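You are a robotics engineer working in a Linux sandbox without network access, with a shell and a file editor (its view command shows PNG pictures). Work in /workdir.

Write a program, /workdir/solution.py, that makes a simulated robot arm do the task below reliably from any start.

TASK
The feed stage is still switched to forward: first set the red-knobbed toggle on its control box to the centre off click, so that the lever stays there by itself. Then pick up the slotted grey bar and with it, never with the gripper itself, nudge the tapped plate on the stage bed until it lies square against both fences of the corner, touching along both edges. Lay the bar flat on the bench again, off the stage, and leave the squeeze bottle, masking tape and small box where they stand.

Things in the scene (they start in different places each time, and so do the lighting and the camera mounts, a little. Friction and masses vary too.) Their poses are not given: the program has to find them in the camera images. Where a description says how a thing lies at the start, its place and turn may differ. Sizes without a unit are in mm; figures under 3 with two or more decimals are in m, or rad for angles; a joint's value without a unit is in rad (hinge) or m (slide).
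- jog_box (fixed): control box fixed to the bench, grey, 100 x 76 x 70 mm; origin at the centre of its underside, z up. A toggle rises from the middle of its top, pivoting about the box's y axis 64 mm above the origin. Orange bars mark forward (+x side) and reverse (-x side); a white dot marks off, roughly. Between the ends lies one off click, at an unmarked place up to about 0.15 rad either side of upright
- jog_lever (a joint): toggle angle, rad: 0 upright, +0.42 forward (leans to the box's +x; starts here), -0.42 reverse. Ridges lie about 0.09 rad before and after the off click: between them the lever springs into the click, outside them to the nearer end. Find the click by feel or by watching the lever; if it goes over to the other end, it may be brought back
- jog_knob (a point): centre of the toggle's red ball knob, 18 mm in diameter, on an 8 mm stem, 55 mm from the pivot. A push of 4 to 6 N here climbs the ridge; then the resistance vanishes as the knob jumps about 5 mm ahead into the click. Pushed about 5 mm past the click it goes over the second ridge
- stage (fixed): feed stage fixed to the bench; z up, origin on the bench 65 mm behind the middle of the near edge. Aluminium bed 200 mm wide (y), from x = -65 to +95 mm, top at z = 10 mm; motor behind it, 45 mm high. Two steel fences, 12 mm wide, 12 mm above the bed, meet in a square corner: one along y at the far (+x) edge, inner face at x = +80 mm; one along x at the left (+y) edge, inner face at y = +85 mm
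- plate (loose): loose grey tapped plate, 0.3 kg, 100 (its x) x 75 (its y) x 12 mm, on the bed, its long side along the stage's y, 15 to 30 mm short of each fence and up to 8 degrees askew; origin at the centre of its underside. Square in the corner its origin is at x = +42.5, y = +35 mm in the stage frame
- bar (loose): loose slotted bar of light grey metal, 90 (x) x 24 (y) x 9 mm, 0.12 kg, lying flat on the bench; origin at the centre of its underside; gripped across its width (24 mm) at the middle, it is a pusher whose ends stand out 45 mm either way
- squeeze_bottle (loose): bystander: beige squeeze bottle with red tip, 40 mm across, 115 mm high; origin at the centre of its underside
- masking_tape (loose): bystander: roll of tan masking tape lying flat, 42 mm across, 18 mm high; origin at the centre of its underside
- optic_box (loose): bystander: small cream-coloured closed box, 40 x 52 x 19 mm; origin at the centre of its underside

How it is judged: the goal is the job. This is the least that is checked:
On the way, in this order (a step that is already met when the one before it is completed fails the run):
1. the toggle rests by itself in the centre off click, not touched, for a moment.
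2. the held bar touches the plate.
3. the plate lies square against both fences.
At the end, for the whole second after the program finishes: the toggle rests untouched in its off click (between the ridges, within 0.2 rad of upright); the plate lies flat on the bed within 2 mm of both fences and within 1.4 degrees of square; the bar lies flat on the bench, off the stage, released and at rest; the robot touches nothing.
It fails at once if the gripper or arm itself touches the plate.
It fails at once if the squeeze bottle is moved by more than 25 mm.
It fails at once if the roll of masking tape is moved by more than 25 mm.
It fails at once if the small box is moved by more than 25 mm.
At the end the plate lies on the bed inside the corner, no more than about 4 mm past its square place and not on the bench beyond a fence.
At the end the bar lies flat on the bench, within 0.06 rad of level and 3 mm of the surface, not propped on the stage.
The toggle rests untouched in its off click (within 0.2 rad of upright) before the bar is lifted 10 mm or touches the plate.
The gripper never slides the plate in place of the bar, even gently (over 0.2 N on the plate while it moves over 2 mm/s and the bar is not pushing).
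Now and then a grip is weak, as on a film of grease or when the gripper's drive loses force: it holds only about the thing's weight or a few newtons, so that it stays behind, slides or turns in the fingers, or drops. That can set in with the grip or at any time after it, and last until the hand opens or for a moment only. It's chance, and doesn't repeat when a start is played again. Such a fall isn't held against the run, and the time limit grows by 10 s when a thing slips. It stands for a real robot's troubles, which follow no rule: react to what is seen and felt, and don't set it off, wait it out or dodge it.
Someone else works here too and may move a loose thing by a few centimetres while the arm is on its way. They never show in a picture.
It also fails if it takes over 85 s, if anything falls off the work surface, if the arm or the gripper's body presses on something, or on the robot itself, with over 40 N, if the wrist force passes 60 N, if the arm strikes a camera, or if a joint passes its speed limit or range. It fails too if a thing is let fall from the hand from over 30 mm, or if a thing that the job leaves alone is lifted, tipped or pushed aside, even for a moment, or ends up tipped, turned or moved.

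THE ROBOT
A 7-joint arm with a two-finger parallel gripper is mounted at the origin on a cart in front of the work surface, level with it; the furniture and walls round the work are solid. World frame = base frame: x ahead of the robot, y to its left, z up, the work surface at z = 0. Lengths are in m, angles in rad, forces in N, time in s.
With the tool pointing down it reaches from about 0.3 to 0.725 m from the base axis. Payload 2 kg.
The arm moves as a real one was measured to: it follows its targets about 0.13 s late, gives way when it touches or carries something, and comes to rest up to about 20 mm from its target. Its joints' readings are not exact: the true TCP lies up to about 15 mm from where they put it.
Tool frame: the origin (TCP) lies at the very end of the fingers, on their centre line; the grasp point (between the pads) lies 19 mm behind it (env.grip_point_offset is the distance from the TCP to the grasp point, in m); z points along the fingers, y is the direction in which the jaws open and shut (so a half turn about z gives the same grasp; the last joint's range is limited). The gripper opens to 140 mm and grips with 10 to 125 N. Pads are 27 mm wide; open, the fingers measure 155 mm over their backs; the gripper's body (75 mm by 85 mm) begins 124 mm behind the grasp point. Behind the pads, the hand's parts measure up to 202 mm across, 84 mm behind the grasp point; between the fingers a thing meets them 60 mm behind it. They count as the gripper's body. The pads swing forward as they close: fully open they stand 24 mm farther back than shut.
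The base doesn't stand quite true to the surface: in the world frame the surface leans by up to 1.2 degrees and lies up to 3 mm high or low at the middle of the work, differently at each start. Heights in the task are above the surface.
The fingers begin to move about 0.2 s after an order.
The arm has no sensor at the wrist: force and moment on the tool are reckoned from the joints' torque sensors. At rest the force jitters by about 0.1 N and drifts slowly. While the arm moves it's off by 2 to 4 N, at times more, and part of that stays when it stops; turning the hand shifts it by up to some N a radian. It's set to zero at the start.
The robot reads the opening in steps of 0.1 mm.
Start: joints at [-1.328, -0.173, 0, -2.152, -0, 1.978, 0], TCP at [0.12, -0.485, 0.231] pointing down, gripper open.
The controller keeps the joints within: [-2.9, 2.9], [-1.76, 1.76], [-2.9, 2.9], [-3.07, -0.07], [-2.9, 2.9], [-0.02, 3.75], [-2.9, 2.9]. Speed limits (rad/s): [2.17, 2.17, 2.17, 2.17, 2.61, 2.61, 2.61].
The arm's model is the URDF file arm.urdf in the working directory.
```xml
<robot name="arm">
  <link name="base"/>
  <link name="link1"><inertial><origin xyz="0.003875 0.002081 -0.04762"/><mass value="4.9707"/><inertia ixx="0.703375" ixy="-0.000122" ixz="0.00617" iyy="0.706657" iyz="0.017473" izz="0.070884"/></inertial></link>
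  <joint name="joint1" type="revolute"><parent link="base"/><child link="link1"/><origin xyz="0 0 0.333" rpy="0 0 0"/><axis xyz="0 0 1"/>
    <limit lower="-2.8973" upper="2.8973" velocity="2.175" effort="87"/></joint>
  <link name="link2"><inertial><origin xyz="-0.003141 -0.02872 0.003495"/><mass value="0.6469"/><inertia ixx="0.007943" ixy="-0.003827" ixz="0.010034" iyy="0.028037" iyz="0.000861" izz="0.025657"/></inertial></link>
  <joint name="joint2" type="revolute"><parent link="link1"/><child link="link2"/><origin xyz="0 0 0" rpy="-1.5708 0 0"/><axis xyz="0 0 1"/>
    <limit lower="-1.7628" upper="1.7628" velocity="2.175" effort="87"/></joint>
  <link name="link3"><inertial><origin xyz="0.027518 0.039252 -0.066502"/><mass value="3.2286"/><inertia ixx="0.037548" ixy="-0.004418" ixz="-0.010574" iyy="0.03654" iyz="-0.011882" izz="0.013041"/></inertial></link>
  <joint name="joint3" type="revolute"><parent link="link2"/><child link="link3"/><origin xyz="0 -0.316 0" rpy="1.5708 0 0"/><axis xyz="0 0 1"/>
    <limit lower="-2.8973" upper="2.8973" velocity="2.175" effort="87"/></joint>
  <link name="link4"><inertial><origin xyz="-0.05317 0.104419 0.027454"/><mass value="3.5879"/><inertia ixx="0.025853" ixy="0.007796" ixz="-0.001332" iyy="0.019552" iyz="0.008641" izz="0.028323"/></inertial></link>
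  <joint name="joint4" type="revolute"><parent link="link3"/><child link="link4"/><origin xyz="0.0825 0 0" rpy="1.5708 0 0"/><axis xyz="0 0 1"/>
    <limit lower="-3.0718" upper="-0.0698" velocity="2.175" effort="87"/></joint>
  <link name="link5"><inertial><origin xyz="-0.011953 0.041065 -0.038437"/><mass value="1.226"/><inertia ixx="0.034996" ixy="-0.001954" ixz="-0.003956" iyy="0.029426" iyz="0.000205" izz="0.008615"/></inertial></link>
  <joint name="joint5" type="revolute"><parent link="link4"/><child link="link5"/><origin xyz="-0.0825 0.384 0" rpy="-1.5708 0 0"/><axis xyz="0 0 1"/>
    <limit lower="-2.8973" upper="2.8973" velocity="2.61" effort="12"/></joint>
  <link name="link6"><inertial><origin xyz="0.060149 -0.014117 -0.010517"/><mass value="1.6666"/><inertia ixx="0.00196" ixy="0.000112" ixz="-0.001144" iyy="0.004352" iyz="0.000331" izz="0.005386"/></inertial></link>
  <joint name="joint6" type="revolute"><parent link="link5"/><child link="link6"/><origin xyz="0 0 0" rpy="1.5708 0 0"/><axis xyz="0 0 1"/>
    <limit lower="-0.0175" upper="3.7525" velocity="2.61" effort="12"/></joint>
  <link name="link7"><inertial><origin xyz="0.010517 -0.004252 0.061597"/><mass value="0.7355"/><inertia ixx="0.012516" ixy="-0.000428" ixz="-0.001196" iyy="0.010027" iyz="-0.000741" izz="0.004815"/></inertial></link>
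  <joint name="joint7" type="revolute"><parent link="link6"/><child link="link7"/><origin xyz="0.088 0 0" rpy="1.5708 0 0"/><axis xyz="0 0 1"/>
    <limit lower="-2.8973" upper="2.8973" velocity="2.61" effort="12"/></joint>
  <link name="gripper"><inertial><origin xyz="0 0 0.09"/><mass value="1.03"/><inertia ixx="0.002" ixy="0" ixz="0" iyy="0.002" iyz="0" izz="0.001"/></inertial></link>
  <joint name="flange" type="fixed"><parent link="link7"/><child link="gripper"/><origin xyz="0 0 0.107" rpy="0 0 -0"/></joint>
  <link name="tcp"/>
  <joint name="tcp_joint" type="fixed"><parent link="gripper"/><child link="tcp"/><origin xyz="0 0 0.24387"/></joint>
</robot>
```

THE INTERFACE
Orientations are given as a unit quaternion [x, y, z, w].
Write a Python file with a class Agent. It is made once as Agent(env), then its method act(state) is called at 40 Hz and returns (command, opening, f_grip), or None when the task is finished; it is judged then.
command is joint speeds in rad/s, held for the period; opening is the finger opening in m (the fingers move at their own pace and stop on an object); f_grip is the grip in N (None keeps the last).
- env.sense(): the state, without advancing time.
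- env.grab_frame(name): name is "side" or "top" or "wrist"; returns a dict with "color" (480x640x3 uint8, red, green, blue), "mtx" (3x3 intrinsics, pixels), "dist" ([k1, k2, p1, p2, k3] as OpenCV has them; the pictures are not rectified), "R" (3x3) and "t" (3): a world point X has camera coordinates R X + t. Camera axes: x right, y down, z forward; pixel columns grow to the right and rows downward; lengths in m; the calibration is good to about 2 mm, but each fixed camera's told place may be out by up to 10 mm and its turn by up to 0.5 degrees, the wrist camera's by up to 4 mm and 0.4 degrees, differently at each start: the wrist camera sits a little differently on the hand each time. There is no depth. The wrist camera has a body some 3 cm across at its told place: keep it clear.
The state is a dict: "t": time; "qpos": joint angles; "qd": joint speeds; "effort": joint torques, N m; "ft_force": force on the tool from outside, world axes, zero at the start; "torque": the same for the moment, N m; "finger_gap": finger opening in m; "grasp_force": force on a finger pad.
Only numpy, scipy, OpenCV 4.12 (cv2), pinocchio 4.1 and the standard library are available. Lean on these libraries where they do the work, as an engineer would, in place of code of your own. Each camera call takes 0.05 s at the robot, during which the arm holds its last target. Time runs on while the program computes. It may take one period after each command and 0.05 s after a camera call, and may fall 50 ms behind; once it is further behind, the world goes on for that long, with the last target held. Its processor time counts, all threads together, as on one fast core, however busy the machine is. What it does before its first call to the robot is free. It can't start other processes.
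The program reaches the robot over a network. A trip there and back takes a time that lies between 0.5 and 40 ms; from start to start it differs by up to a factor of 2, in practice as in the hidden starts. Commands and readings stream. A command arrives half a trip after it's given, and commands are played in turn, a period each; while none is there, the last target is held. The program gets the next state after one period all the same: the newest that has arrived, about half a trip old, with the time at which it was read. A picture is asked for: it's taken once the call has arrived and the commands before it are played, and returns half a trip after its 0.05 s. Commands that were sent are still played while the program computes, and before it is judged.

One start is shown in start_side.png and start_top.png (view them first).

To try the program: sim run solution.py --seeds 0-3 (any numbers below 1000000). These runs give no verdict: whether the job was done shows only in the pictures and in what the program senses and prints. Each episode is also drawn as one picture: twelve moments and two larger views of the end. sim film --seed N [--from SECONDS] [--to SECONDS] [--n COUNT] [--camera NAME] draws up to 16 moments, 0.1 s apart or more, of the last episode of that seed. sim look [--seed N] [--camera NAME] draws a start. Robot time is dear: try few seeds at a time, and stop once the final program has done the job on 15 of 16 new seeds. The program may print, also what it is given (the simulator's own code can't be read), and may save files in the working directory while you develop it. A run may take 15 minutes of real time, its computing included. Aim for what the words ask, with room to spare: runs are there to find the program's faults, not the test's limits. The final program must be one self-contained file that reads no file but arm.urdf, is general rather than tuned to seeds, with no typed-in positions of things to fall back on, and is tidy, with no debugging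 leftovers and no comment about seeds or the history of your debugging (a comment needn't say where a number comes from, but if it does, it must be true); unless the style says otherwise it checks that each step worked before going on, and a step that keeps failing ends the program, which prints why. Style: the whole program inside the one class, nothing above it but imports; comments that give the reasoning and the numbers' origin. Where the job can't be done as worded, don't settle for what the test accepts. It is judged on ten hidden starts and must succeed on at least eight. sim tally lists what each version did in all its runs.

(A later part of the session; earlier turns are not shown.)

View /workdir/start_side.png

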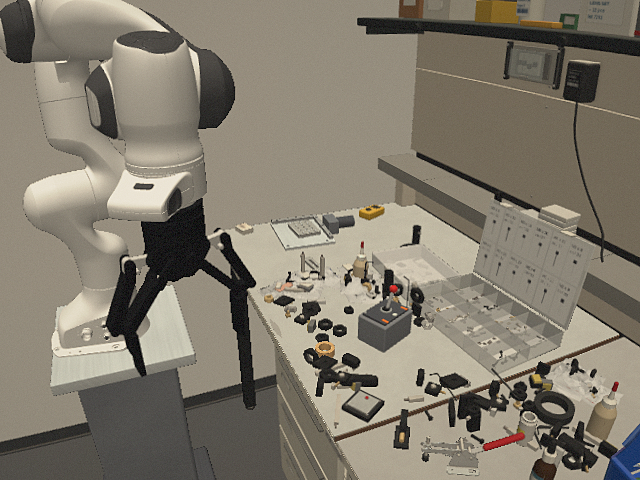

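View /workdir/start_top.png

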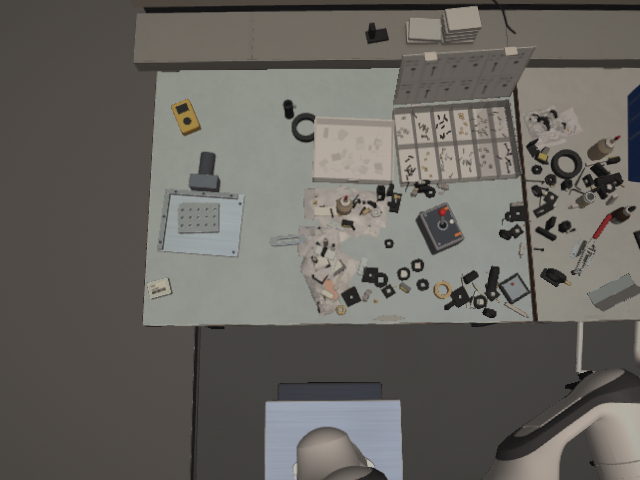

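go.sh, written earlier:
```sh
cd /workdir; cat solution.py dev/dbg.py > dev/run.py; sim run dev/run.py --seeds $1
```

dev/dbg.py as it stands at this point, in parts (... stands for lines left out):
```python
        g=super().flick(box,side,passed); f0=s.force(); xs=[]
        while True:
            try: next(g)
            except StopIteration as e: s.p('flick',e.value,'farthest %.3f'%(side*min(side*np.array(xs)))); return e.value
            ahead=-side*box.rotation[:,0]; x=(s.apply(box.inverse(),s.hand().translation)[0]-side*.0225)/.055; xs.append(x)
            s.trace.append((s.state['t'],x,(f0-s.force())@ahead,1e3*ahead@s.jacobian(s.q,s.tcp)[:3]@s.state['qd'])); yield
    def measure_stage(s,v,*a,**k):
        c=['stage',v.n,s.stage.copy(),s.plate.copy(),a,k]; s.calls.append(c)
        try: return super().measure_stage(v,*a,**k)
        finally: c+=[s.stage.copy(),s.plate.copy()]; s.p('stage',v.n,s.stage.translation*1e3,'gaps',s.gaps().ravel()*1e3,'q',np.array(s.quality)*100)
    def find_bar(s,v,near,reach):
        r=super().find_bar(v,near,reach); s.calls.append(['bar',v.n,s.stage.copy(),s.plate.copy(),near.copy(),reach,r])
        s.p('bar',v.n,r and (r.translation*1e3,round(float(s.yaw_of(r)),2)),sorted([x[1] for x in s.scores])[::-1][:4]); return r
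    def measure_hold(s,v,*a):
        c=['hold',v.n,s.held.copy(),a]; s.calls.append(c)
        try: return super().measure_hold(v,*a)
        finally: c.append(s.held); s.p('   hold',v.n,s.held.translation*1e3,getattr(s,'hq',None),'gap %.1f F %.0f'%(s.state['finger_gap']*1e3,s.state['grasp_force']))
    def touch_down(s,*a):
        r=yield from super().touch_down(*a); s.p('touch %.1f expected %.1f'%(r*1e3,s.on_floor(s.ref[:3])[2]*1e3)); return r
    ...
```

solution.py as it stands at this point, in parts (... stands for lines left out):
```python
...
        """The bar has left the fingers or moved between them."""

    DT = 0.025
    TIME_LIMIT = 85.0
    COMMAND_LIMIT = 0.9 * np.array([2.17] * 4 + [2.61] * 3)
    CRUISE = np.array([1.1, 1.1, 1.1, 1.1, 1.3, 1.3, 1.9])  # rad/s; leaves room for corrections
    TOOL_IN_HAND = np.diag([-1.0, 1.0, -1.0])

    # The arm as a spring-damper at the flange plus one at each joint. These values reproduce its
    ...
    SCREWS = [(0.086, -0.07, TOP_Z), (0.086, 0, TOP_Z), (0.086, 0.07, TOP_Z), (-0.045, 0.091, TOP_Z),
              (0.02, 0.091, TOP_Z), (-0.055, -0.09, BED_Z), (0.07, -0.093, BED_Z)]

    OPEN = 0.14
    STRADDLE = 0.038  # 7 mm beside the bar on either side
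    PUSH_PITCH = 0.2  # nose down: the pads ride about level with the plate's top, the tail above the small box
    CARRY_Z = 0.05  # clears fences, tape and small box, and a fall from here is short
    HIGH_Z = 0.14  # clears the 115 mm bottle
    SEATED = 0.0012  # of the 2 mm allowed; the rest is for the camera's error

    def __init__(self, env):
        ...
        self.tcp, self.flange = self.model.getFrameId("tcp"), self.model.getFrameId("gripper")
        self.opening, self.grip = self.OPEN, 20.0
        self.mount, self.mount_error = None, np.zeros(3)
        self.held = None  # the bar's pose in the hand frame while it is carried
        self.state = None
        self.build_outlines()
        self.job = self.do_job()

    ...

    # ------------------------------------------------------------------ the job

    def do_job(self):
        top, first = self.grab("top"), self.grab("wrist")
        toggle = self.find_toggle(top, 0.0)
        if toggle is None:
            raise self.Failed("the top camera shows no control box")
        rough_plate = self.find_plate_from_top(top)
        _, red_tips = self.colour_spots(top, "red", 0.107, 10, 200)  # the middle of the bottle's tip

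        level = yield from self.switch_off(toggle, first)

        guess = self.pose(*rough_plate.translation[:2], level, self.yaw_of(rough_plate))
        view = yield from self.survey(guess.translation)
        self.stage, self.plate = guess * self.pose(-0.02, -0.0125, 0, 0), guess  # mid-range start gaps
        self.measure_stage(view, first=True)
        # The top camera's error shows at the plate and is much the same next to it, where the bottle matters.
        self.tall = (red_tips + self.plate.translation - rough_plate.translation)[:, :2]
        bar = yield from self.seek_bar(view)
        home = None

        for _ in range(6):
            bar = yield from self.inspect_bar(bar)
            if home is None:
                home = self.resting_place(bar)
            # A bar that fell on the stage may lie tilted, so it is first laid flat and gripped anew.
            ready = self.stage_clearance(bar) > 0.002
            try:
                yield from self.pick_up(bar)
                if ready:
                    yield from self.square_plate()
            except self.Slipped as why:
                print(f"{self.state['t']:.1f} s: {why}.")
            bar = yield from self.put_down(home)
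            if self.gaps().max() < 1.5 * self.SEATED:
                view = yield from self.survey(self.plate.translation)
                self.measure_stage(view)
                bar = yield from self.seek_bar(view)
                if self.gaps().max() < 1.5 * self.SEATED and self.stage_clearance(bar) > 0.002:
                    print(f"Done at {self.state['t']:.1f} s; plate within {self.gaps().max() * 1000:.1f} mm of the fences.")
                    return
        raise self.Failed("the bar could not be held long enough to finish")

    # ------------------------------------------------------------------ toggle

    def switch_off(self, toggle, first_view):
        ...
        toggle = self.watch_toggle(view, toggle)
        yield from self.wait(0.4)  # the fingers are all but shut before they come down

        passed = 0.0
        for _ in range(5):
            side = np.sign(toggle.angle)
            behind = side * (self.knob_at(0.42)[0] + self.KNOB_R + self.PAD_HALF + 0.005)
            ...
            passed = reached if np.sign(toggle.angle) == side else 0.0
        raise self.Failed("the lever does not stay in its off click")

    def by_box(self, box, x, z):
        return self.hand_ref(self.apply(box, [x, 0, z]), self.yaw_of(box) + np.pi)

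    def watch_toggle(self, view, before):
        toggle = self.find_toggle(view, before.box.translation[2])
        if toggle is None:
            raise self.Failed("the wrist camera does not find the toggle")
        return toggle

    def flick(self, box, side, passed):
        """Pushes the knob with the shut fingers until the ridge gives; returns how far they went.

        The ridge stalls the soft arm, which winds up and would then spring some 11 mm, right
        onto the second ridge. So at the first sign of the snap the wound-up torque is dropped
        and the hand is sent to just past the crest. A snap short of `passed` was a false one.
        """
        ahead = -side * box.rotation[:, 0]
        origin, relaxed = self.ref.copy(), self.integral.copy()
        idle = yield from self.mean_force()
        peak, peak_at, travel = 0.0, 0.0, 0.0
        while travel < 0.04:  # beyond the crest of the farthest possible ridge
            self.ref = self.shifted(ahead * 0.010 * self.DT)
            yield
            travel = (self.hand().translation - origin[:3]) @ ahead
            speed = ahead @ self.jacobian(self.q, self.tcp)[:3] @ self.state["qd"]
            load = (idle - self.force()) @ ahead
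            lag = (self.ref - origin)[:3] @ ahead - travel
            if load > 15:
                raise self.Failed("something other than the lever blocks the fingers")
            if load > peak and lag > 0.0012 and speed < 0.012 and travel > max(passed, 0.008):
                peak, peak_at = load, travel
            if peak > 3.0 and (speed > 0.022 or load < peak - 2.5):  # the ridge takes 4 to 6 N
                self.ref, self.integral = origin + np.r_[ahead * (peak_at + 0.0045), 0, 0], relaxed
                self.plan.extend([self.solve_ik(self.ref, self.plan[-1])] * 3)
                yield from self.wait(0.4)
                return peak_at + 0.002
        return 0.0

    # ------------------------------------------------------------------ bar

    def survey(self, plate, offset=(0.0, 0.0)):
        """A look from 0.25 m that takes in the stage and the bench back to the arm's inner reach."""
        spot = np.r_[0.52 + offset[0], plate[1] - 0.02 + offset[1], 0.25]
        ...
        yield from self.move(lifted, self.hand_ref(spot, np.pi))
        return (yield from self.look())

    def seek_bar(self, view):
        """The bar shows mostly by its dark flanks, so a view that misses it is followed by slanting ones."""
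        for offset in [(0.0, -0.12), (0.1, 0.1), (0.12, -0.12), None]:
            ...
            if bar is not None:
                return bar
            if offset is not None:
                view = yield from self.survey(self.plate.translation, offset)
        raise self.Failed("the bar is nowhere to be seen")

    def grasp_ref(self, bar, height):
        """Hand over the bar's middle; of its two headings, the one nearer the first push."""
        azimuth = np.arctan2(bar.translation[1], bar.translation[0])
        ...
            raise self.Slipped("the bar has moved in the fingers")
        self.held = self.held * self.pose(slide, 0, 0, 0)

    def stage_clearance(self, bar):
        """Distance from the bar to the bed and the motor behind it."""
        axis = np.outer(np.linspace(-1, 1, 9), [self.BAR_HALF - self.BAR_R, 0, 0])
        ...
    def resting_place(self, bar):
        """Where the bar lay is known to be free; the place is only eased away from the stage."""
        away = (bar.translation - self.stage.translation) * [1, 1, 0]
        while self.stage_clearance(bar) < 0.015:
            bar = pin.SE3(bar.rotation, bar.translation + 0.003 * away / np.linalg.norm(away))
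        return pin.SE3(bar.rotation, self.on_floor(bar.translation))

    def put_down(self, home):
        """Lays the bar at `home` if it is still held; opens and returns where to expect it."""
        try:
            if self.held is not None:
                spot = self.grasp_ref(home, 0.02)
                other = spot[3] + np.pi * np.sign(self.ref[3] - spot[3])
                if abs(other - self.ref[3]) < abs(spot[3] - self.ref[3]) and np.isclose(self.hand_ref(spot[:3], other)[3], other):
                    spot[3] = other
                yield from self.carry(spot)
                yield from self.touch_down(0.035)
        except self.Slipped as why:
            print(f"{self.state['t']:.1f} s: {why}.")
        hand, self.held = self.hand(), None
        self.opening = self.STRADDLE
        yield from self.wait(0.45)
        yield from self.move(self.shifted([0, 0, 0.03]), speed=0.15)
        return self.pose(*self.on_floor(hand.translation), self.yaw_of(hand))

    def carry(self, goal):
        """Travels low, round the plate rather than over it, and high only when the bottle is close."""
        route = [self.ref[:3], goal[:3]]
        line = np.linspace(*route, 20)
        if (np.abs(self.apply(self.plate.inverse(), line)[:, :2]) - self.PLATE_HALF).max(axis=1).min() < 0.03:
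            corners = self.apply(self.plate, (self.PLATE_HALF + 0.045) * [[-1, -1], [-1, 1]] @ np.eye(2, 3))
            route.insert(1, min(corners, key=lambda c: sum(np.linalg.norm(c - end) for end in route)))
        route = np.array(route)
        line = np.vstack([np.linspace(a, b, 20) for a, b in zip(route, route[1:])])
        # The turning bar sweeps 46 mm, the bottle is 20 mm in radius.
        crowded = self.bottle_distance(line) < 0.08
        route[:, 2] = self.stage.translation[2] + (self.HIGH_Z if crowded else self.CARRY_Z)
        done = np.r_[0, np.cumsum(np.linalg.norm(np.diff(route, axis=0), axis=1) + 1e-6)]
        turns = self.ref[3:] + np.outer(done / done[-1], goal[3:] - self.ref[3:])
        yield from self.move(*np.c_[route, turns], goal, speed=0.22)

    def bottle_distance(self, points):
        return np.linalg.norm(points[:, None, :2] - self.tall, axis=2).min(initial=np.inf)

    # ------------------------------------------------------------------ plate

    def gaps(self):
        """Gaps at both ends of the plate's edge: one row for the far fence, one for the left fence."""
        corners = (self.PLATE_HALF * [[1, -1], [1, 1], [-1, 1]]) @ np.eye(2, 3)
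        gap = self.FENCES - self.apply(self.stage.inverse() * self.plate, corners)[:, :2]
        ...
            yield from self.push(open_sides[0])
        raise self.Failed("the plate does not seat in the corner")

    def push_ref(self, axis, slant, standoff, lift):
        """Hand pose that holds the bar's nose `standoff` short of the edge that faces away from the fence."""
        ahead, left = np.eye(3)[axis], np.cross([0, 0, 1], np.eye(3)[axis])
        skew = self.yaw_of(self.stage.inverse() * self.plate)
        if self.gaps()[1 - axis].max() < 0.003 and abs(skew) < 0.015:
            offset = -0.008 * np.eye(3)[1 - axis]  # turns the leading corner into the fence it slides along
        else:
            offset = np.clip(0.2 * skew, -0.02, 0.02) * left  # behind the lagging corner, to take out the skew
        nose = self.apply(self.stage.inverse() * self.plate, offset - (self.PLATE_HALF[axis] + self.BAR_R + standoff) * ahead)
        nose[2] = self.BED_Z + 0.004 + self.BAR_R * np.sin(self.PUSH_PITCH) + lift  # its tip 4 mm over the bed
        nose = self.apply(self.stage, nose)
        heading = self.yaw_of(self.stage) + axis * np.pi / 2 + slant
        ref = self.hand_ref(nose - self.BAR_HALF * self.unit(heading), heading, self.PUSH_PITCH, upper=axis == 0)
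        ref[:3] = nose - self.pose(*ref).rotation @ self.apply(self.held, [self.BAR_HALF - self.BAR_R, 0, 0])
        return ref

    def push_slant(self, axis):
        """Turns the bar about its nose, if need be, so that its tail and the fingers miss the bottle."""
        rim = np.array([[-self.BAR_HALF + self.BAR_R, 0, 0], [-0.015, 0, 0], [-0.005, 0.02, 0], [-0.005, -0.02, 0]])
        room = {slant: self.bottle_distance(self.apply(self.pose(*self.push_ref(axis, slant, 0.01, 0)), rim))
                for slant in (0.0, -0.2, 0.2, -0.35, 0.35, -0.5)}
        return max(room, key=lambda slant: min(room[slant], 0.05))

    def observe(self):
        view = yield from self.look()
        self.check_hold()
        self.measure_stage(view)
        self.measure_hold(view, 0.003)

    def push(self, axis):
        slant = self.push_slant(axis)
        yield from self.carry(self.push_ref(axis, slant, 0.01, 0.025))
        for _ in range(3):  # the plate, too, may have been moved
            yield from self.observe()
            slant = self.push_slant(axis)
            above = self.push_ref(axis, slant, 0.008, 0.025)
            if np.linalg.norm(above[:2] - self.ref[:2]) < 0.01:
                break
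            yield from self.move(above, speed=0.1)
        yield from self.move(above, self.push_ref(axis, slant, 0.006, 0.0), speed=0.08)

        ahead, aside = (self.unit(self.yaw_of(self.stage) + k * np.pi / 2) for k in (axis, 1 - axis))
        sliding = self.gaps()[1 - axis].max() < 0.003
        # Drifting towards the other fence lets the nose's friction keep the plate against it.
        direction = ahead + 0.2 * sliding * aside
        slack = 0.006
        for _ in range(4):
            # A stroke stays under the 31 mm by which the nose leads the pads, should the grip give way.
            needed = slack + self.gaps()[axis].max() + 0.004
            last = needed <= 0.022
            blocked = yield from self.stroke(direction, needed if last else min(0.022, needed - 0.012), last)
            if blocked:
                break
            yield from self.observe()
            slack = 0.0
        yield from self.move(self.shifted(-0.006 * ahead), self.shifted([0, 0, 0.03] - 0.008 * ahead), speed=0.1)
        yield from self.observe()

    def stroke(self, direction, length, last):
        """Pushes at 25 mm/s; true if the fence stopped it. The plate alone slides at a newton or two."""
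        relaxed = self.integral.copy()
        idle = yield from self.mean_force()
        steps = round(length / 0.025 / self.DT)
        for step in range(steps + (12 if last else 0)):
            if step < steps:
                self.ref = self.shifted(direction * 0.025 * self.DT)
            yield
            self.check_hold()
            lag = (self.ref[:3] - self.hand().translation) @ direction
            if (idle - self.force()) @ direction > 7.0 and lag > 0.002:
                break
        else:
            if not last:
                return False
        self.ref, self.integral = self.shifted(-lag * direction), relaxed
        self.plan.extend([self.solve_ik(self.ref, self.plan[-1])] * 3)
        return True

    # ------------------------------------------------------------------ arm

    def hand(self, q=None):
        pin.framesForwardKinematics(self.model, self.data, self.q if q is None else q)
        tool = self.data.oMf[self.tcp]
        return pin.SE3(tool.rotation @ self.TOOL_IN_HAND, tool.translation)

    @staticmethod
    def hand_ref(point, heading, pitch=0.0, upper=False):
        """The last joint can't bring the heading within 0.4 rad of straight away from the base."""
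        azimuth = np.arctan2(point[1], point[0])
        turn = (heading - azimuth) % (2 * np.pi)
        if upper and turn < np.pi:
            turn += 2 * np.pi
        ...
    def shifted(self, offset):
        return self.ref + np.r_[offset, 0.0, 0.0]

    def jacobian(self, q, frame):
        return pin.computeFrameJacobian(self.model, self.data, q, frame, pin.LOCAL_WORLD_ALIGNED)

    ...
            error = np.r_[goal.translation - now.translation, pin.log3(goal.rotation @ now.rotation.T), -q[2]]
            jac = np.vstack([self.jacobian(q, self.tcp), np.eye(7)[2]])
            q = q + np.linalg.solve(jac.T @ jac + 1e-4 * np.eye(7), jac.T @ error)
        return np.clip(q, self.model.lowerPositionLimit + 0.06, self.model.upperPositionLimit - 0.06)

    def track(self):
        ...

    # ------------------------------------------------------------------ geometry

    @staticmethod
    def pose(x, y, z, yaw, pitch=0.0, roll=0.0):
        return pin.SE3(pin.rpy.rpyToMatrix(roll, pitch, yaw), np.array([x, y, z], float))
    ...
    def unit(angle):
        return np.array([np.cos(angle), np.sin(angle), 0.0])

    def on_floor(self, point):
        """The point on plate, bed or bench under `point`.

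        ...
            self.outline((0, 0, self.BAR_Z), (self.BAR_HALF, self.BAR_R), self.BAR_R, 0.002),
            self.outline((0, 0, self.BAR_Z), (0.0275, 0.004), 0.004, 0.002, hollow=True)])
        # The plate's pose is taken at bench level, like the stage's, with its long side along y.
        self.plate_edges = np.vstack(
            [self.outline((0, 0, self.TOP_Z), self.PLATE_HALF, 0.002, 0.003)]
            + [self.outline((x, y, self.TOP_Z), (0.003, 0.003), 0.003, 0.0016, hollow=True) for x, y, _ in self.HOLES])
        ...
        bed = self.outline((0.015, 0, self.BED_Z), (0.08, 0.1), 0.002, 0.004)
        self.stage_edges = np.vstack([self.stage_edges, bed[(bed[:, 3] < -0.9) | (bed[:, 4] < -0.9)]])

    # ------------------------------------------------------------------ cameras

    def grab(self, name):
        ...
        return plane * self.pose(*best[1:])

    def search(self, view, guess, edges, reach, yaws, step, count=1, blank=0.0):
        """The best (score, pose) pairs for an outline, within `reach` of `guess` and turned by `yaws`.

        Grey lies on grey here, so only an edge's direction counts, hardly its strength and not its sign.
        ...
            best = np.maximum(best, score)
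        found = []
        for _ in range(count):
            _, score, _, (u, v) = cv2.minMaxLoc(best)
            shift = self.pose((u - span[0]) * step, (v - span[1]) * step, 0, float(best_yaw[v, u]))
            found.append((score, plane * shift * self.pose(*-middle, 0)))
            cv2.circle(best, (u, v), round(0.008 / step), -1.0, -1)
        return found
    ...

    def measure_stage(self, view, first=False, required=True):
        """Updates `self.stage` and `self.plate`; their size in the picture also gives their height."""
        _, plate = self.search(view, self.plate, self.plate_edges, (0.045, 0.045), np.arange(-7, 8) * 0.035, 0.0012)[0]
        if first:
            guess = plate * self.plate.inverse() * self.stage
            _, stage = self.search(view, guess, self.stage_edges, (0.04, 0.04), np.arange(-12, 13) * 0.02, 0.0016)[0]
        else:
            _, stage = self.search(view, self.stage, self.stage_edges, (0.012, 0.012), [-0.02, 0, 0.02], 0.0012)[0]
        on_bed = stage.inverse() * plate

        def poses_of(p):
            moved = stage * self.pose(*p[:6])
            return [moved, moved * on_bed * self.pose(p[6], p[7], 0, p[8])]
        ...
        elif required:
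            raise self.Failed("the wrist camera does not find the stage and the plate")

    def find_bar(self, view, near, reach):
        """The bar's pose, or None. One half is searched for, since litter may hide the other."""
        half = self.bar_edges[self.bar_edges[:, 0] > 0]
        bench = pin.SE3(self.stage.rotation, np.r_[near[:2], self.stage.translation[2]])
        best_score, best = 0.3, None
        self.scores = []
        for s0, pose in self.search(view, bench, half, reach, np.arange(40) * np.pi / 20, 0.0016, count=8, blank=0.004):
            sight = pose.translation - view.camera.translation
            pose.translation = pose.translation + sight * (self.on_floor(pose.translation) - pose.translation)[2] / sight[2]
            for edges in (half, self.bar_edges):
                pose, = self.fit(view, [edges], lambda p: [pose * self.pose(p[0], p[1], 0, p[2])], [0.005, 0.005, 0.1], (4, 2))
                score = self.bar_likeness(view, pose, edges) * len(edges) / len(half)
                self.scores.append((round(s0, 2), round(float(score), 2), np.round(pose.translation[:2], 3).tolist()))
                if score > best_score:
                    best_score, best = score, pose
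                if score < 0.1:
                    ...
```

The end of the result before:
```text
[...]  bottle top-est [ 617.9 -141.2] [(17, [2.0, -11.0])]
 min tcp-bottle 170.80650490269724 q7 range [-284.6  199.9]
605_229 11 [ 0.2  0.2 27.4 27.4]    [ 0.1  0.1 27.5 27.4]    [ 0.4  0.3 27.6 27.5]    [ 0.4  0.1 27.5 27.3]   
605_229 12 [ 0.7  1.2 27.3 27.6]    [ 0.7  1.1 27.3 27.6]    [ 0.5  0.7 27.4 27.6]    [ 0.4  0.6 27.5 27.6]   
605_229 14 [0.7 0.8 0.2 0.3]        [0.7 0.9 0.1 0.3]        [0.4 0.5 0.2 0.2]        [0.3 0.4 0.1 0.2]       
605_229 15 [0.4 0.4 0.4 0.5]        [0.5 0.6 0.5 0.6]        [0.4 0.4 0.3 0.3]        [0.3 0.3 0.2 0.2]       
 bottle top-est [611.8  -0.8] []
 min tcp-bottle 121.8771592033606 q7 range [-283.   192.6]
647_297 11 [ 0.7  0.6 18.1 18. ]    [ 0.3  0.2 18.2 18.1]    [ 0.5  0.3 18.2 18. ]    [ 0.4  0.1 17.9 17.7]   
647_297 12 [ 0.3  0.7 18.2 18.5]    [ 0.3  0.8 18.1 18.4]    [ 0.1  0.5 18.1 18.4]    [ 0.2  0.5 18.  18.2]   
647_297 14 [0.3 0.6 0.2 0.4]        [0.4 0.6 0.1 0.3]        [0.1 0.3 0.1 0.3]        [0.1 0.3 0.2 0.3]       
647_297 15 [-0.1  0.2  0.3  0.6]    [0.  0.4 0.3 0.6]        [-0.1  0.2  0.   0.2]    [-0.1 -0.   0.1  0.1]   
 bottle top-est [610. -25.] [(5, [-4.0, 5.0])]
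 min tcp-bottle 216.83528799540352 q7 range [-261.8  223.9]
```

```bash
cd /workdir; cp solution.py dev/v1.py; python - <<'E'
s=open('solution.py').read()
def R(a,b):
    global s
    assert s.count(a)==1,a
    s=s.replace(a,b)
def B(a,b,new):
    global s
    i,j=s.index(a),s.index(b); assert i<j
    s=s[:i]+new+s[j:]
R("    TIME_LIMIT = 85.0\n","")
R("    TOOL_IN_HAND =","    BLIND_ARC = 0.45  # the last joint's range ends this far short of heading straight away from the base\n    TOOL_IN_HAND =")
B("    OPEN = 0.14","    CARRY_Z =",'''    OPEN = 0.14
    STRADDLE = 0.007  # room left between each pad and the bar
    PUSH_PITCH = 0.25  # nose down: the pads then ride above the plate's top, the tail above the small box
''')
R('''        self.held = None  # the bar's pose in the hand frame while it is carried
''','''        self.held = None  # the bar's pose in the hand frame while it is carried
        self.working = False  # true while the bar must sit firmly where it was gripped
''')
B("    def do_job(self):","    # ------------------------------------------------------------------ toggle",'''    def do_job(self):
        top, first = self.grab("top"), self.grab("wrist")
        toggle = self.find_toggle(top, 0.0)
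        if toggle is None:
            raise self.Failed("the top camera shows no control box")
        rough_plate = self.find_plate_from_top(top)
        _, red_tips = self.colour_spots(top, "red", 0.107, 10, 200)  # the bottle is known by its red tip

        level = yield from self.switch_off(toggle, first)

        self.plate = self.pose(*rough_plate.translation[:2], level, self.yaw_of(rough_plate))
        self.stage = self.plate * self.pose(-0.02, -0.0125, 0, 0)  # as if both gaps were mid-range
        view = yield from self.survey()
        self.measure_stage(view, first=True)
        # The top camera's error shows at the plate and is much the same beside it, where the bottle matters.
        self.bottles = self.apply(self.stage.inverse(), red_tips + self.plate.translation - rough_plate.translation)
        bar = yield from self.seek_bar(view)
        home = None

        for _ in range(6):
            bar = yield from self.inspect_bar(bar)
            if home is None:
                home = self.resting_place(bar)
            try:
                # A bar that could not be gripped flat and at its middle is first only moved to a free place.
                if (yield from self.pick_up(bar)):
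                    yield from self.square_plate()
            except self.Slipped as why:
                print(f"{self.state['t']:.1f} s: {why}.")
            bar = yield from self.put_down(home)
            if self.gaps().max() < self.ACCEPTED:
                view = yield from self.survey()
                self.measure_stage(view)
                bar = yield from self.seek_bar(view)
                if self.gaps().max() < self.ACCEPTED and self.stage_clearance(bar) > 0.004:
                    print(f"Done at {self.state['t']:.1f} s, widest gap to a fence {self.gaps().max() * 1000:.1f} mm.")
                    return
        raise self.Failed("the bar could not be held long enough to finish")

''')
R("    SEATED = 0.0012  # of the 2 mm allowed; the rest is for the camera's error","""    # Of the 2 mm allowed at a fence. A flush plate measures up to 0.7 mm, so pushing stops at
    # SEATED, and the last look from farther off is allowed a little more.
    SEATED, ACCEPTED = 0.0011, 0.0015""")
B("        passed = 0.0\n        for _ in range(5):","    def by_box(",'''        passed = -np.inf
        for _ in range(6):
            at_end = abs(toggle.angle) > 0.3  # the ends are at 0.42, the ridges within 0.24
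            if at_end:
                side = np.sign(toggle.angle)
            start = self.at_knob(toggle.box, side, side * 0.5)  # 5 mm behind the knob at its end stop
            above = start + [0, 0, 0.04, 0, 0]
            if np.linalg.norm(start[:3] - self.ref[:3]) > 0.01:
                yield from self.move(self.raised(above[2]), above, start, speed=0.15)
            if side > 0:
                toggle = self.watch_toggle((yield from self.look()), toggle)
                start = self.at_knob(toggle.box, side, side * 0.5)
            yield from self.move(start)
            yield from self.settle()
            if at_end:
                click = yield from self.flick(toggle.box, side, passed)
            else:  # friction can hold the lever on the crest
                yield from self.move(self.at_knob(toggle.box, side, click), speed=0.025)
                yield from self.settle()
            yield from self.move(start, speed=0.08)
            if side < 0:  # from here the fingers hide the lever
                yield from self.move(above, self.by_box(toggle.box, 0.07, 0.145), speed=0.15)
            yield from self.wait(0.4)
            toggle = self.watch_toggle((yield from self.look()), toggle)
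            if abs(toggle.angle) < 0.2 and side * (toggle.angle - click) < 0.045:  # half way from crest to click
                yield from self.move(self.shifted([0, 0, 0.05]))
                return toggle.box.translation[2]
            passed = -side * click - 0.11 if side * toggle.angle > 0.3 else -np.inf
        raise self.Failed("the lever does not stay in its off click")

''')
R('''    def watch_toggle(''','''    def at_knob(self, box, side, angle):
        """Hand pose whose shut fingers touch the knob from `side`, their tips 9 to 14 mm below its centre."""
        return self.by_box(box, self.LEVER * angle + side * (self.KNOB_R + self.PAD_HALF), 0.105)

    def watch_toggle(''')
B("    def flick(","    # ------------------------------------------------------------------ bar",'''    def flick(self, box, side, passed):
        """Pushes the knob until the ridge gives way and returns the angle at which the click must lie.

        Measured on the lever: the force climbs by 4 N or more within 2 mm and peaks 0.145 rad
        (8 mm) before the click; the second ridge begins 2 to 3 mm beyond that. The soft arm winds
        up at the peak and, left alone, springs 11 mm. So at the first sign of the snap its wound-up
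        torque is dropped and it is sent only 6.5 mm on. A snap short of `passed` proved false before.
        """
        ahead = -side * box.rotation[:, 0]
        origin, relaxed = self.at_knob(box, side, 0.0), self.integral.copy()
        idle = yield from self.mean_force()
        felt, peak, peak_at, place = [], 0.0, None, -np.inf
        while place < 0.15 * self.LEVER:  # as far as the farthest click
            self.ref = self.shifted(ahead * 0.010 * self.DT)
            yield
            place = (self.hand().translation - origin[:3]) @ ahead
            speed = ahead @ self.jacobian(self.q, self.tcp)[:3] @ self.state["qd"]
            load = (idle - self.force()) @ ahead
            if load > 15 or (self.ref - origin)[:3] @ ahead - place > 0.025:
                raise self.Failed("something other than the lever blocks the fingers")
            felt.append((place, load))
            climb = load - min(force for at, force in felt if at > place - 0.002)
            # The first touch, near the end stop, also raises the force.
            if climb > 2.5 and load > peak and speed < 0.012 and place > max(passed, -0.33) * self.LEVER:
                peak, peak_at = load, place
            if peak_at is not None and (speed > 0.022 or load < peak - 2.5):
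                self.restart(origin + np.r_[ahead * (peak_at + 0.0065), 0, 0], relaxed)
                yield from self.wait(0.5)
                return -side * (peak_at / self.LEVER + 0.145)
        return -side * 0.15

''')
B("    def survey(","    def seek_bar(",'''    def survey(self, offset=(0.0, 0.0)):
        """A look from 0.25 m that takes in the stage and the bench back to the arm's inner reach."""
        spot = np.r_[0.52 + offset[0], self.plate.translation[1] - 0.02 + offset[1], 0.25]
        yield from self.rise_and_open()
        yield from self.move(self.hand_ref(spot, np.pi))
        return (yield from self.look())

    def rise_and_open(self):
        """Open wide, the fingers leave the camera a clear view, but they need to be above the bottle."""
        clear = self.stage.translation[2] + self.HIGH_Z
        if self.ref[2] < clear - 0.015:
            yield from self.move(self.raised(clear))
        self.opening = self.OPEN

''')
R("self.survey(self.plate.translation, offset)","self.survey(offset)")
B("    def grasp_ref(","    def stage_clearance(",'''    def over(self, place, height, near):
        """Hand pose above `place`, along its x axis, with the possible heading that is closest to `near`."""
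        azimuth = np.arctan2(place.translation[1], place.translation[0])
        turns = (self.yaw_of(place) - azimuth + np.array([0, np.pi])) % (2 * np.pi)
        headings = azimuth + turns[np.abs(turns - np.pi) < np.pi - self.BLIND_ARC]
        return np.r_[place.translation + [0, 0, height], headings[np.abs(headings - near).argmin()], 0.0]

    def inspect_bar(self, bar):
        """A closer look from above: the bar may have been moved, or have fallen."""
        for _ in range(2):
            spot = self.over(bar, self.HIGH_Z - 0.01, 2 * np.pi)  # the first push heads that way
            spot[:3] -= 0.015 * self.unit(spot[3])
            yield from self.rise_and_open()
            yield from self.move(spot)
            yield from self.fingers_between(0.1, np.inf)
            view = yield from self.look()
            if self.stage_clearance(bar) < 0.05:
                self.measure_stage(view, required=False)
            found = self.find_bar(view, bar.translation, (0.11, 0.11))
            if found is not None:
                return found
            bar = yield from self.seek_bar((yield from self.survey()))
        raise self.Failed("the bar is not where the survey shows it")

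    def choose_grasp(self, bar):
        """The first grasp whose fingers land on nothing higher than what the bar lies on.

        Across the middle if possible; for a bar that lies on or against the stage, nearer to an end
        or by both ends. Fingers go over the plate only if the bar is on it, and then don't touch down.
        """
        across = [(x, y, 0.0) for x in (0, 0.012, -0.012, 0.024, -0.024) for y in (0, 0.004, -0.004)]
        by_ends = [(0.0, y, np.pi / 2) for y in (0, 0.008, -0.008, 0.014, -0.014)]
        for over_plate in (False, True):
            for x, y, turn in across + by_ends:
                place, half = bar * self.pose(x, y, 0, turn), self.BAR_HALF if turn else self.BAR_R
                # A fingertip is 7 mm thick; 2 mm are added all round.
                tips = self.apply(place, [[u, sign * (half + self.STRADDLE + v), 0] for sign in (1, -1)
                                          for u in np.linspace(-1, 1, 5) * (self.PAD_HALF + 0.002) for v in (-0.002, 0.009)])
                span = self.BAR_HALF if turn else self.PAD_HALF
                under = self.floor_height(self.apply(bar, [[x + u, 0, 0] for u in np.linspace(-span, span, 7)])).max()
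                if self.floor_height(tips).max() <= under and (over_plate or self.plate_distance(tips) > 0.003):
                    place.translation = np.r_[place.translation[:2], self.stage.translation[2] + under]
                    return SimpleNamespace(place=place, turn=turn, half=half, over_plate=over_plate, central=x == turn == 0)
        raise self.Failed("there is no room for the fingers beside the bar")

    @staticmethod
    def pad_setback(gap):
        """The pads swing on an arc; this radius gives the 24 mm stated for the full opening."""
        return 0.114 - np.sqrt(0.114**2 - (gap / 2) ** 2)

    def pick_up(self, bar):
        """Lifts the bar; true if it is held so that it can be pushed with."""
        grasp = self.choose_grasp(bar)
        self.opening, self.grip = 2 * (grasp.half + self.STRADDLE), 20.0
        yield from self.move(self.over(grasp.place, self.HIGH_Z - 0.01, self.ref[3]))
        yield from self.fingers_between(0.0, self.opening + 0.03)
        yield from self.move(self.over(grasp.place, 0.035, self.ref[3]), speed=0.25)
        view = yield from self.look()
        if self.stage_clearance(bar) < 0.02:
            self.measure_stage(view, required=False)
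        closer = self.find_bar(view, bar.translation, (0.06, 0.06))
        bar = bar if closer is None else closer  # the fingers may hide the only end that the litter leaves bare
        grasp = self.choose_grasp(bar)
        self.opening = 2 * (grasp.half + self.STRADDLE)
        setback, setback_shut = self.pad_setback(self.opening), self.pad_setback(2 * grasp.half - 0.004)

        spot = self.over(grasp.place, 0.035, self.ref[3])
        yield from self.move(spot)
        yield from self.fingers_between(self.opening - 0.003, self.opening + 0.003)
        floor = grasp.place.translation[2]
        yield from self.move(np.r_[spot[:2], floor + 0.017 - setback, spot[3:]], speed=0.1)
        if not grasp.over_plate:  # the bar is only 9 mm thick, so the height is taken by feel
            floor = (yield from self.touch_down(0.035)) + setback
        room = 0.004 if grasp.over_plate else 0.0015
        yield from self.move(np.r_[spot[:2], floor + room - setback_shut, spot[3:]], speed=0.03)
        yield from self.settle()

        self.opening, self.grip = 0.0, 55.0
        yield from self.wait(0.55)
        hand = self.hand()
        lean = (hand.rotation.T @ self.stage.rotation[:, 2])[0]  # of the bench against the fingers
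        along = (hand.inverse() * bar).translation[0]
        self.held = self.pose(along, 0, floor - hand.translation[2], 0, lean) * self.pose(0, 0, 0, grasp.turn)
        self.working = grasp.central and self.stage_clearance(bar) > 0.002
        self.check_hold()
        yield from self.move(self.shifted([0, 0, 0.035]), speed=0.12)
        if self.working:
            self.measure_hold((yield from self.look()), 0.007)
        return self.working

    def fingers_between(self, low, high):
        for _ in range(60):
            if low <= self.state["finger_gap"] <= high:
                return
            yield
        raise self.Failed("the fingers do not move as ordered")

    def touch_down(self, reach):
        """Goes down until the hand both feels a push and falls behind; returns the TCP's height there."""
        relaxed = self.integral.copy()
        idle = yield from self.mean_force()
        for _ in range(round(reach / 0.025 / self.DT)):
            self.ref = self.shifted([0, 0, -0.025 * self.DT])
            yield
            self.check_hold()
            height = self.hand().translation[2]
            if self.force()[2] - idle[2] > 3.5 and height - self.ref[2] > 0.003:
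                self.restart(np.r_[self.ref[:2], height, self.ref[3:]], relaxed)
                return height
        raise self.Failed("the hand feels no surface where the camera shows one")

    def check_hold(self):
        """Squeezed with 55 N, the 24 mm bar reads as 20 mm."""
        if self.held is not None and self.state["finger_gap"] < 0.012:
            self.held, self.working = None, False
            raise self.Slipped("the bar is not between the fingers")
        if self.working and (self.state["finger_gap"] > 0.026 or self.state["grasp_force"] < 15):
            raise self.Slipped("the grip on the bar has given way")

    def measure_hold(self, view, tolerance):
        """Finds the bar's nose in the picture: a greasy grip lets it slide with no sign in the fingers."""
        nose = self.bar_edges[self.bar_edges[:, 0] > 0.022]
        expected = view.hand * self.held
        rough = self.search(view, expected, nose, (0.012, 0.002), [0.0], 0.0006)[0]
        pose, = self.fit(view, [nose], lambda p: [rough * self.pose(p[0], p[1], 0, 0)], [0.003, 0.002], (3, 2))
        slide = (expected.inverse() * pose).translation[0]
        self.held = self.held * self.pose(slide, 0, 0, 0)
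        if self.support(view, pose, nose).mean() < 0.4 or abs(slide) > tolerance or abs(self.held.translation[0]) > 0.009:
            raise self.Slipped("the bar has moved in the fingers")

''')
R('''        return pin.SE3(bar.rotation, self.on_floor(bar.translation))
''','''        return pin.SE3(bar.rotation, np.r_[bar.translation[:2], self.stage.translation[2]])
''')
R("while self.stage_clearance(bar) < 0.015:","while self.stage_clearance(bar) < 0.02:")
B("    def put_down(","    def carry(",'''    def put_down(self, home):
        """Lays the bar at `home` if it is still held, and returns where to expect it."""
        self.working = False
        try:
            if self.held is not None:
                spot = self.over(home * self.pose(0, 0, 0, self.yaw_of(self.held)), 0.025, self.ref[3])
                spot[:3] -= self.held.translation[0] * self.unit(spot[3])
                yield from self.carry(spot)
                yield from self.touch_down(0.045)
                self.held, self.opening = None, self.state["finger_gap"] + 0.004 + 2 * self.STRADDLE
                yield from self.fingers_between(self.opening - 0.002, np.inf)
                yield from self.move(self.shifted([0, 0, 0.03]), speed=0.15)
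                return home
        except self.Slipped as why:
            print(f"{self.state['t']:.1f} s: {why}.")
        return self.pose(*self.on_floor(self.ref[:3]), self.ref[3])

''')
B("    def carry(","    # ------------------------------------------------------------------ plate",'''    def carry(self, goal):
        """Travels low and round the plate, so that a fall does no harm; high only if the bottle is close."""
        route = [self.ref[:3], goal[:3]]
        if self.plate_distance(np.linspace(*route, 20)) < 0.025:
            corners = self.apply(self.plate, (self.PLATE_HALF + 0.045) * [[-1, -1], [-1, 1]] @ np.eye(2, 3))
            route.insert(1, min(corners, key=lambda corner: sum(np.linalg.norm(corner - end) for end in route)))
        route = np.array(route)
        line = np.vstack([np.linspace(a, b, 20) for a, b in zip(route, route[1:])])
        crowded = self.bottle_distance(line) < 0.085  # the turning bar sweeps 47 mm, the bottle's radius is 20
        height = self.HIGH_Z if crowded else self.CARRY_Z + 0.02 * (self.floor_height(line).max() > self.BED_Z)
        route[:, 2] = self.stage.translation[2] + height
        done = np.r_[0, np.cumsum(np.linalg.norm(np.diff(route, axis=0), axis=1) + 1e-6)]
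        turns = self.ref[3:] + np.outer(done / done[-1], goal[3:] - self.ref[3:])
        yield from self.move(*np.c_[route, turns], goal, speed=0.22)

    def bottle_distance(self, points):
        axes = self.apply(self.stage, self.bottles * [1, 1, 0])
        return np.linalg.norm(points[:, None, :2] - axes[:, :2], axis=2).min(initial=np.inf)

    def plate_distance(self, points):
        return (np.abs(self.apply(self.plate.inverse(), points)[:, :2]) - self.PLATE_HALF).max(axis=1).min()

''')
B("    def push_ref(","    # ------------------------------------------------------------------ arm",'''    def push_ref(self, axis, slant, standoff, lift):
        """Hand pose that holds the bar's nose `standoff` short of the edge that faces away from the fence."""
        ahead, left = np.eye(3)[axis], np.cross([0, 0, 1], np.eye(3)[axis])
        on_bed = self.stage.inverse() * self.plate
        skew = self.yaw_of(on_bed)
        if self.gaps()[1 - axis].max() < 0.003 and abs(skew) < 0.02:
            offset = -0.008 * np.eye(3)[1 - axis]  # turns the leading corner into the fence it slides along
        else:
            offset = np.clip(0.17 * skew, -0.02, 0.02) * left  # behind the lagging corner, to take out the skew
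        edge = offset - self.PLATE_HALF[axis] * ahead
        normal = self.yaw_of(self.plate) + axis * np.pi / 2
        heading = self.yaw_of(self.stage) + axis * np.pi / 2 + slant
        ref = self.hand_ref(self.apply(self.plate, edge - self.BAR_HALF * ahead), heading, self.PUSH_PITCH, upper=axis == 0)
        # The centre of the nose's rounding. At a slant the nose touches as early as a square end would.
        reach = self.BAR_R * (abs(np.cos(ref[3] - normal)) + abs(np.sin(ref[3] - normal)))
        nose = self.apply(on_bed, edge - (reach + standoff) * ahead)
        nose[2] = self.BED_Z + 0.004 + self.BAR_R * np.sin(self.PUSH_PITCH) + lift  # its tip 4 mm over the bed
        in_hand = self.apply(self.held, [self.BAR_HALF - self.BAR_R, 0, 0])
        ref[:3] = self.apply(self.stage, nose) - self.pose(*ref).rotation @ in_hand
        return ref

    def push_slant(self, axis):
        """The least turn about the nose that keeps tail and fingers 20 mm from the bottle, else the roomiest."""
        rim = [[x, y, 0] for x in (-self.BAR_HALF, -0.03) for y in (-self.BAR_R, 0, self.BAR_R)]
        rim += [[-self.PAD_HALF, -0.03, 0], [-self.PAD_HALF, 0.03, 0]]
        room = {slant: self.bottle_distance(self.apply(self.pose(*self.push_ref(axis, slant, 0.008, 0)), rim))
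                for slant in (0.0, -0.2, 0.2, -0.35, 0.35, -0.5, 0.5, -0.65, 0.65)}
        return max(room, key=lambda slant: min(room[slant], 0.04))

    def observe(self):
        view = yield from self.look()
        self.check_hold()
        self.measure_hold(view, 0.003)
        self.measure_stage(view)
        return view

    def push(self, axis):
        """Pushes the plate to the far (axis 0) or left (axis 1) fence, with the camera facing it."""
        slant = self.push_slant(axis)
        yield from self.carry(self.push_ref(axis, slant, 0.008, 0.025))
        for _ in range(3):  # the plate, too, may have been moved
            yield from self.observe()
            above = self.push_ref(axis, slant, 0.006, 0.025)
            if np.linalg.norm(above[:2] - self.ref[:2]) < 0.01:
                break
            slant = self.push_slant(axis)
            yield from self.carry(self.push_ref(axis, slant, 0.008, 0.025))
        else:
            raise self.Failed("the plate does not stay in one place")
        yield from self.move(above, self.push_ref(axis, slant, 0.006, 0.0), speed=0.08)

        ahead, aside = (self.unit(self.yaw_of(self.stage) + k * np.pi / 2) for k in (axis, 1 - axis))
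        # Drifting towards the other fence lets the nose's friction keep the plate against it.
        direction = ahead + 0.2 * (self.gaps()[1 - axis].max() < 0.003) * aside
        nose = [[self.BAR_HALF - self.BAR_R, 0, 0]]
        pads = [[self.PAD_HALF, -0.019, 0], [self.PAD_HALF, 0.019, 0]]
        for _ in range(8):
            hand = (yield from self.observe()).hand
            slack = self.plate_distance(self.apply(hand * self.held, nose)) - self.BAR_R
            if slack < -0.004:  # the nose is on the plate, not behind it
                break
            needed = max(slack, 0) + self.gaps()[axis].max() + 0.004
            # Even if the bar slid back all the while, a stroke would end with the pads 6 mm short of the plate.
            longest = min(0.025, self.plate_distance(self.apply(hand, pads)) - 0.006)
            if needed <= longest:
                yield from self.stroke(direction, needed, 0.4)
                break
            if (yield from self.stroke(direction, min(longest, max(needed - 0.01, 0.003)), 0.0)):
                break
        yield from self.move(self.shifted(-0.006 * ahead), self.shifted([0, 0, 0.03] - 0.008 * ahead), speed=0.1)
        yield from self.observe()

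    def stroke(self, direction, length, dwell):
        """Pushes at 25 mm/s, then leans on for `dwell`; true if blocked. Sliding takes only a newton or two."""
        relaxed = self.integral.copy()
        idle = yield from self.mean_force()
        blocked, lag = False, 0.0
        for step in [0.025 * self.DT] * round(length / 0.025 / self.DT) + [0.0] * round(dwell / self.DT):
            self.ref = self.shifted(step * direction)
            yield
            self.check_hold()
            lag = (self.ref[:3] - self.hand().translation) @ direction
            blocked = (idle - self.force()) @ direction > 7.0 and lag > 0.002
            if blocked:
                break
        if blocked or dwell:
            self.restart(self.shifted(-lag * direction), relaxed)
        return blocked

''')
B("    @staticmethod\n    def hand_ref(","    def jacobian(",'''    def hand_ref(self, point, heading, pitch=0.0, upper=False):
        """The nearest possible heading; `upper` picks the far side of the last joint's blind arc."""
        azimuth = np.arctan2(point[1], point[0])
        turn = (heading - azimuth) % (2 * np.pi)
        if upper and turn < np.pi:
            turn += 2 * np.pi
        return np.r_[point, azimuth + np.clip(turn, self.BLIND_ARC, 2 * np.pi - self.BLIND_ARC), pitch]

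    def shifted(self, offset):
        return self.ref + np.r_[offset, 0.0, 0.0]

    def raised(self, height):
        return self.shifted([0, 0, max(height - self.ref[2], 0.0)])

    def restart(self, ref, integral):
        """Ends a contact: the wanted pose jumps, and the torque built up against the obstacle is dropped."""
        self.ref, self.integral = ref, integral
        self.plan.extend([self.solve_ik(ref, self.plan[-1])] * 3)

''')
R("lowerPositionLimit + 0.06, self.model.upperPositionLimit - 0.06","lowerPositionLimit + 0.08, self.model.upperPositionLimit - 0.08")
B("    def on_floor(","    @staticmethod\n    def outline(",'''    def floor_height(self, points):
        """How far motor, fences, plate or bed stand above the bench under each point."""
        x, y, _ = self.apply(self.stage.inverse(), points).T
        bed = (np.abs(x - 0.015) < 0.08) & (np.abs(y) < 0.1)
        plate = (np.abs(self.apply(self.plate.inverse(), points)[:, :2]) < self.PLATE_HALF).all(axis=1)
        motor = (np.abs(x - 0.15) < 0.055) & (np.abs(y) < 0.036)
        fence = bed & ((x > self.FENCES[0]) | (y > self.FENCES[1]))
        return np.select([motor, fence | plate, bed], [0.045, self.TOP_Z, self.BED_Z], 0.0)

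    def on_floor(self, point):
        """The stage's apparent lean is partly the hand's own, so it is not carried out over the bench."""
        return np.r_[point[:2], self.stage.translation[2] + self.floor_height([point])[0]]

''')
B("        self.plate_edges = np.vstack(","    # ------------------------------------------------------------------ cameras",'''        rim = self.outline((0, 0, self.TOP_Z), self.PLATE_HALF, 0.002, 0.003)
        holes = [self.outline((x, y, self.TOP_Z), (0.003, 0.003), 0.003, 0.0016, hollow=True) for x, y, _ in self.HOLES]
        fences = [self.outline((0.086, 0.006, self.TOP_Z), (0.006, 0.091), 0.001, 0.004),
                  self.outline((0.009, 0.091, self.TOP_Z), (0.071, 0.006), 0.001, 0.004)]
        screws = [self.outline(screw, (0.0035, 0.0035), 0.0035, 0.0012, hollow=True, painted=True) for screw in self.SCREWS]
        bed = self.outline((0.015, 0, self.BED_Z), (0.08, 0.1), 0.002, 0.004)
        bed = bed[(bed[:, 3] < -0.9) | (bed[:, 4] < -0.9)]  # the two sides without a fence
        self.stage_edges, self.plate_edges = np.vstack([*fences, *screws, bed]), np.vstack([rim, *holes])
        # Where plate and fence meet their edges merge, so the last refinement does without them.
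        self.lone_edges = [np.vstack([*screws, bed]), np.vstack(holes)]

''')
R("The best (score, pose) pairs for","The best poses for")
R("_, score, _, (u, v) = cv2.minMaxLoc(best)","u, v = cv2.minMaxLoc(best)[3]")
R("found.append((score, plane * shift * self.pose(*-middle, 0)))","found.append(plane * shift * self.pose(*-middle, 0))")
s=s.replace("_, plate = self.search","plate = self.search").replace("_, stage = self.search","stage = self.search").replace("for s0, pose in self.search","for pose in self.search")
B("        on_bed = stage.inverse() * plate\n\n","    def find_bar(",'''
        def poses_of(p):  # the stage in all six freedoms, the plate sliding on it
            moved = stage * self.pose(*p[:6])
            return [moved, moved * stage.inverse() * plate * self.pose(p[6], p[7], 0, p[8])]

        spread = [0.01, 0.01, 0.02, 0.05, 0.01, 0.01, 0.01, 0.01, 0.05]
        stage, plate = self.fit(view, [self.stage_edges, self.plate_edges], poses_of, spread, (4, 3))
        stage, plate = self.fit(view, self.lone_edges, poses_of, spread, (2,))
        # Up close, much of the stage is out of the picture.
        if self.support(view, stage, self.stage_edges).mean() > 0.22 and self.support(view, plate, self.plate_edges).mean() > 0.45:
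            self.stage, self.plate = stage, plate
        elif required:
            raise self.Failed("the wrist camera does not find the stage and the plate")

''')
R("        self.scores = []\n","")
R("                self.scores.append((round(s0, 2), round(float(score), 2), np.round(pose.translation[:2], 3).tolist()))\n","")
open('solution.py','w').write(s)

s=open('dev/dbg.py').read()
R("s.p('flick',e.value,","s.p('flick click %.3f'%e.value,")
R("np.array(s.quality)*100","100*np.array([s.support(v,s.stage,s.stage_edges).mean(),s.support(v,s.plate,s.plate_edges).mean()])")
R("        r=super().find_bar(v,near,reach);","        s.scores=[]; r=super().find_bar(v,near,reach);")
R("sorted([x[1] for x in s.scores])","sorted(s.scores)")
R("getattr(s,'hq',None)","'sup %.2f'%s.support(v,v.hand*s.held,s.bar_edges[s.bar_edges[:,0]>.022]).mean()")
s+='''    def bar_likeness(s,v,p,e):
        r=super().bar_likeness(v,p,e); s.scores.append(round(float(r*len(e)/(s.bar_edges[:,0]>0).sum()),2)); return r
    def choose_grasp(s,b):
        g=super().choose_grasp(b)
        if not g.central or g.over_plate: s.p('grasp',(b.inverse()*g.place).translation*1e3,g.turn,g.over_plate)
        return g
'''
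open('dev/dbg.py','w').write(s)
E
grep -n "survey(" solution.py; bash dev/go.sh 15
```

```text
109:        view = yield from self.survey()
128:                view = yield from self.survey()
223:    def survey(self, offset=(0.0, 0.0)):
245:                view = yield from self.survey(offset)
269:            bar = yield from self.seek_bar((yield from self.survey()))
seed 15: ran (37.79 s, 1.33 s of it while the program computed)
  peaks (forces smoothed over 0.04 s; joint_speed as a share of its limit): {'wrist_N': 10.92, 'joint_speed': 0.77}
  printed:
    tag 659_209
    2.2 mount [ 0.1 -3.4 -2.8]
    2.2 toggle [501.2 -67.   -2.6] 0.391
    3.6 toggle [500.3 -67.1  -0.8] 0.389
    6.6 flick click 0.085 farthest 0.125
    7.6 toggle [500.3 -67.3  -1. ] 0.095
    9.2 stage 5 [644.4 205.6   7.8] gaps [23.5 19.2 29.8 26.5] q [89.4 99.7]
    9.2 bar 5 (array([385.8, 349.4,   7.8]), 2.15) [1.34, 0.65]
    11.1 bar 6 (array([379. , 352.7,   7.8]), 2.14) [1.0, 0.54]
    12.5 bar 7 (array([379.7, 350.8,   7.9]), -1.0) [1.35, 0.52]
    14.0 touch 7.5 expected 7.8
    15.5    hold 8 [ 1.   0.  -1.1] sup 0.97 gap 20.1 F 57
    17.5    hold 9 [ 1.   0.  -1.1] sup 1.00 gap 20.1 F 57
    17.5 stage 9 [639.8 204.9   6.2] gaps [23.9 19.4 29.9 26.5] q [46.9 91.9]
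    18.3    hold 10 [ 1.   0.  -1.1] sup 0.97 gap 20.1 F 57
    18.3 stage 10 [639.8 204.6   6.4] gaps [24.  19.4 29.8 26.4] q [43.6 83.1]
    19.5 stroke 25.0 went 25.1 0.0 False tip z 3.1
    19.6    hold 11 [ 1.   0.  -1.1] sup 0.86 gap 20.1 F 57
    19.6 stage 11 [639.7 204.5   6.4] gaps [ 2.5  2.  27.8 27.4] q [83.  92.9]
    20.5 stroke 6.9 went 2.6 0.4 False tip z 3.1
    21.3    hold 12 [ 0.9  0.  -1.1] sup 0.94 gap 20.1 F 57
    21.3 stage 12 [639.8 204.7   6.4] gaps [ 0.3  0.1 27.6 27.5] q [82.2 83.1]
    21.3 slant 0.65
    24.9    hold 13 [ 1.   0.  -1.1] sup 0.97 gap 20.1 F 57
    24.9 stage 13 [641.3 204.2   6.5] gaps [-0.1 -0.2 27.6 27.5] q [61.1 80.1]
    25.8    hold 14 [ 0.9  0.  -1.1] sup 1.00 gap 20.1 F 57
    25.8 stage 14 [641.1 204.2   6.4] gaps [-0.1 -0.2 27.6 27.6] q [55.4 80.1]
    26.8 stroke 20.3 went 18.5 0.0 False tip z 3.5
    26.9    hold 15 [ 1.   0.  -1.1] sup 0.97 gap 20.1 F 57
    26.9 stage 15 [640.9 204.4   6.4] gaps [-0.1 -0.2 14.7 14.6] q [59.5 91.2]
    27.6 stroke 13.7 went 13.5 0.0 False tip z 3.2
    27.7    hold 16 [ 1.   0.  -1.1] sup 0.97 gap 20.1 F 57
    27.7 stage 16 [640.8 204.6   6.4] gaps [0.  0.  0.4 0.4] q [54.9 87.5]
    28.3 stroke 9.3 went 2.1 0.4 True tip z 3.2
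    29.1    hold 17 [ 1.   0.  -1.1] sup 0.97 gap 20.1 F 57
    29.1 stage 17 [641.3 204.5   6.5] gaps [ 0.1  0.  -0.  -0.1] q [59.8 89.9]
    33.5 touch 11.3 expected 6.5
    35.9 stage 18 [644.3 205.8   7.3] gaps [0.  0.2 0.1 0.3] q [89.7 97.6]
    35.9 bar 18 (array([385.8, 353.8,   7.3]), 2.14) [1.12, 0.48]
    Done at 35.9 s, widest gap to a fence 0.3 mm.
seed 15 drawn, picture: /workdir/pics/film_10_15.png
1 run
```

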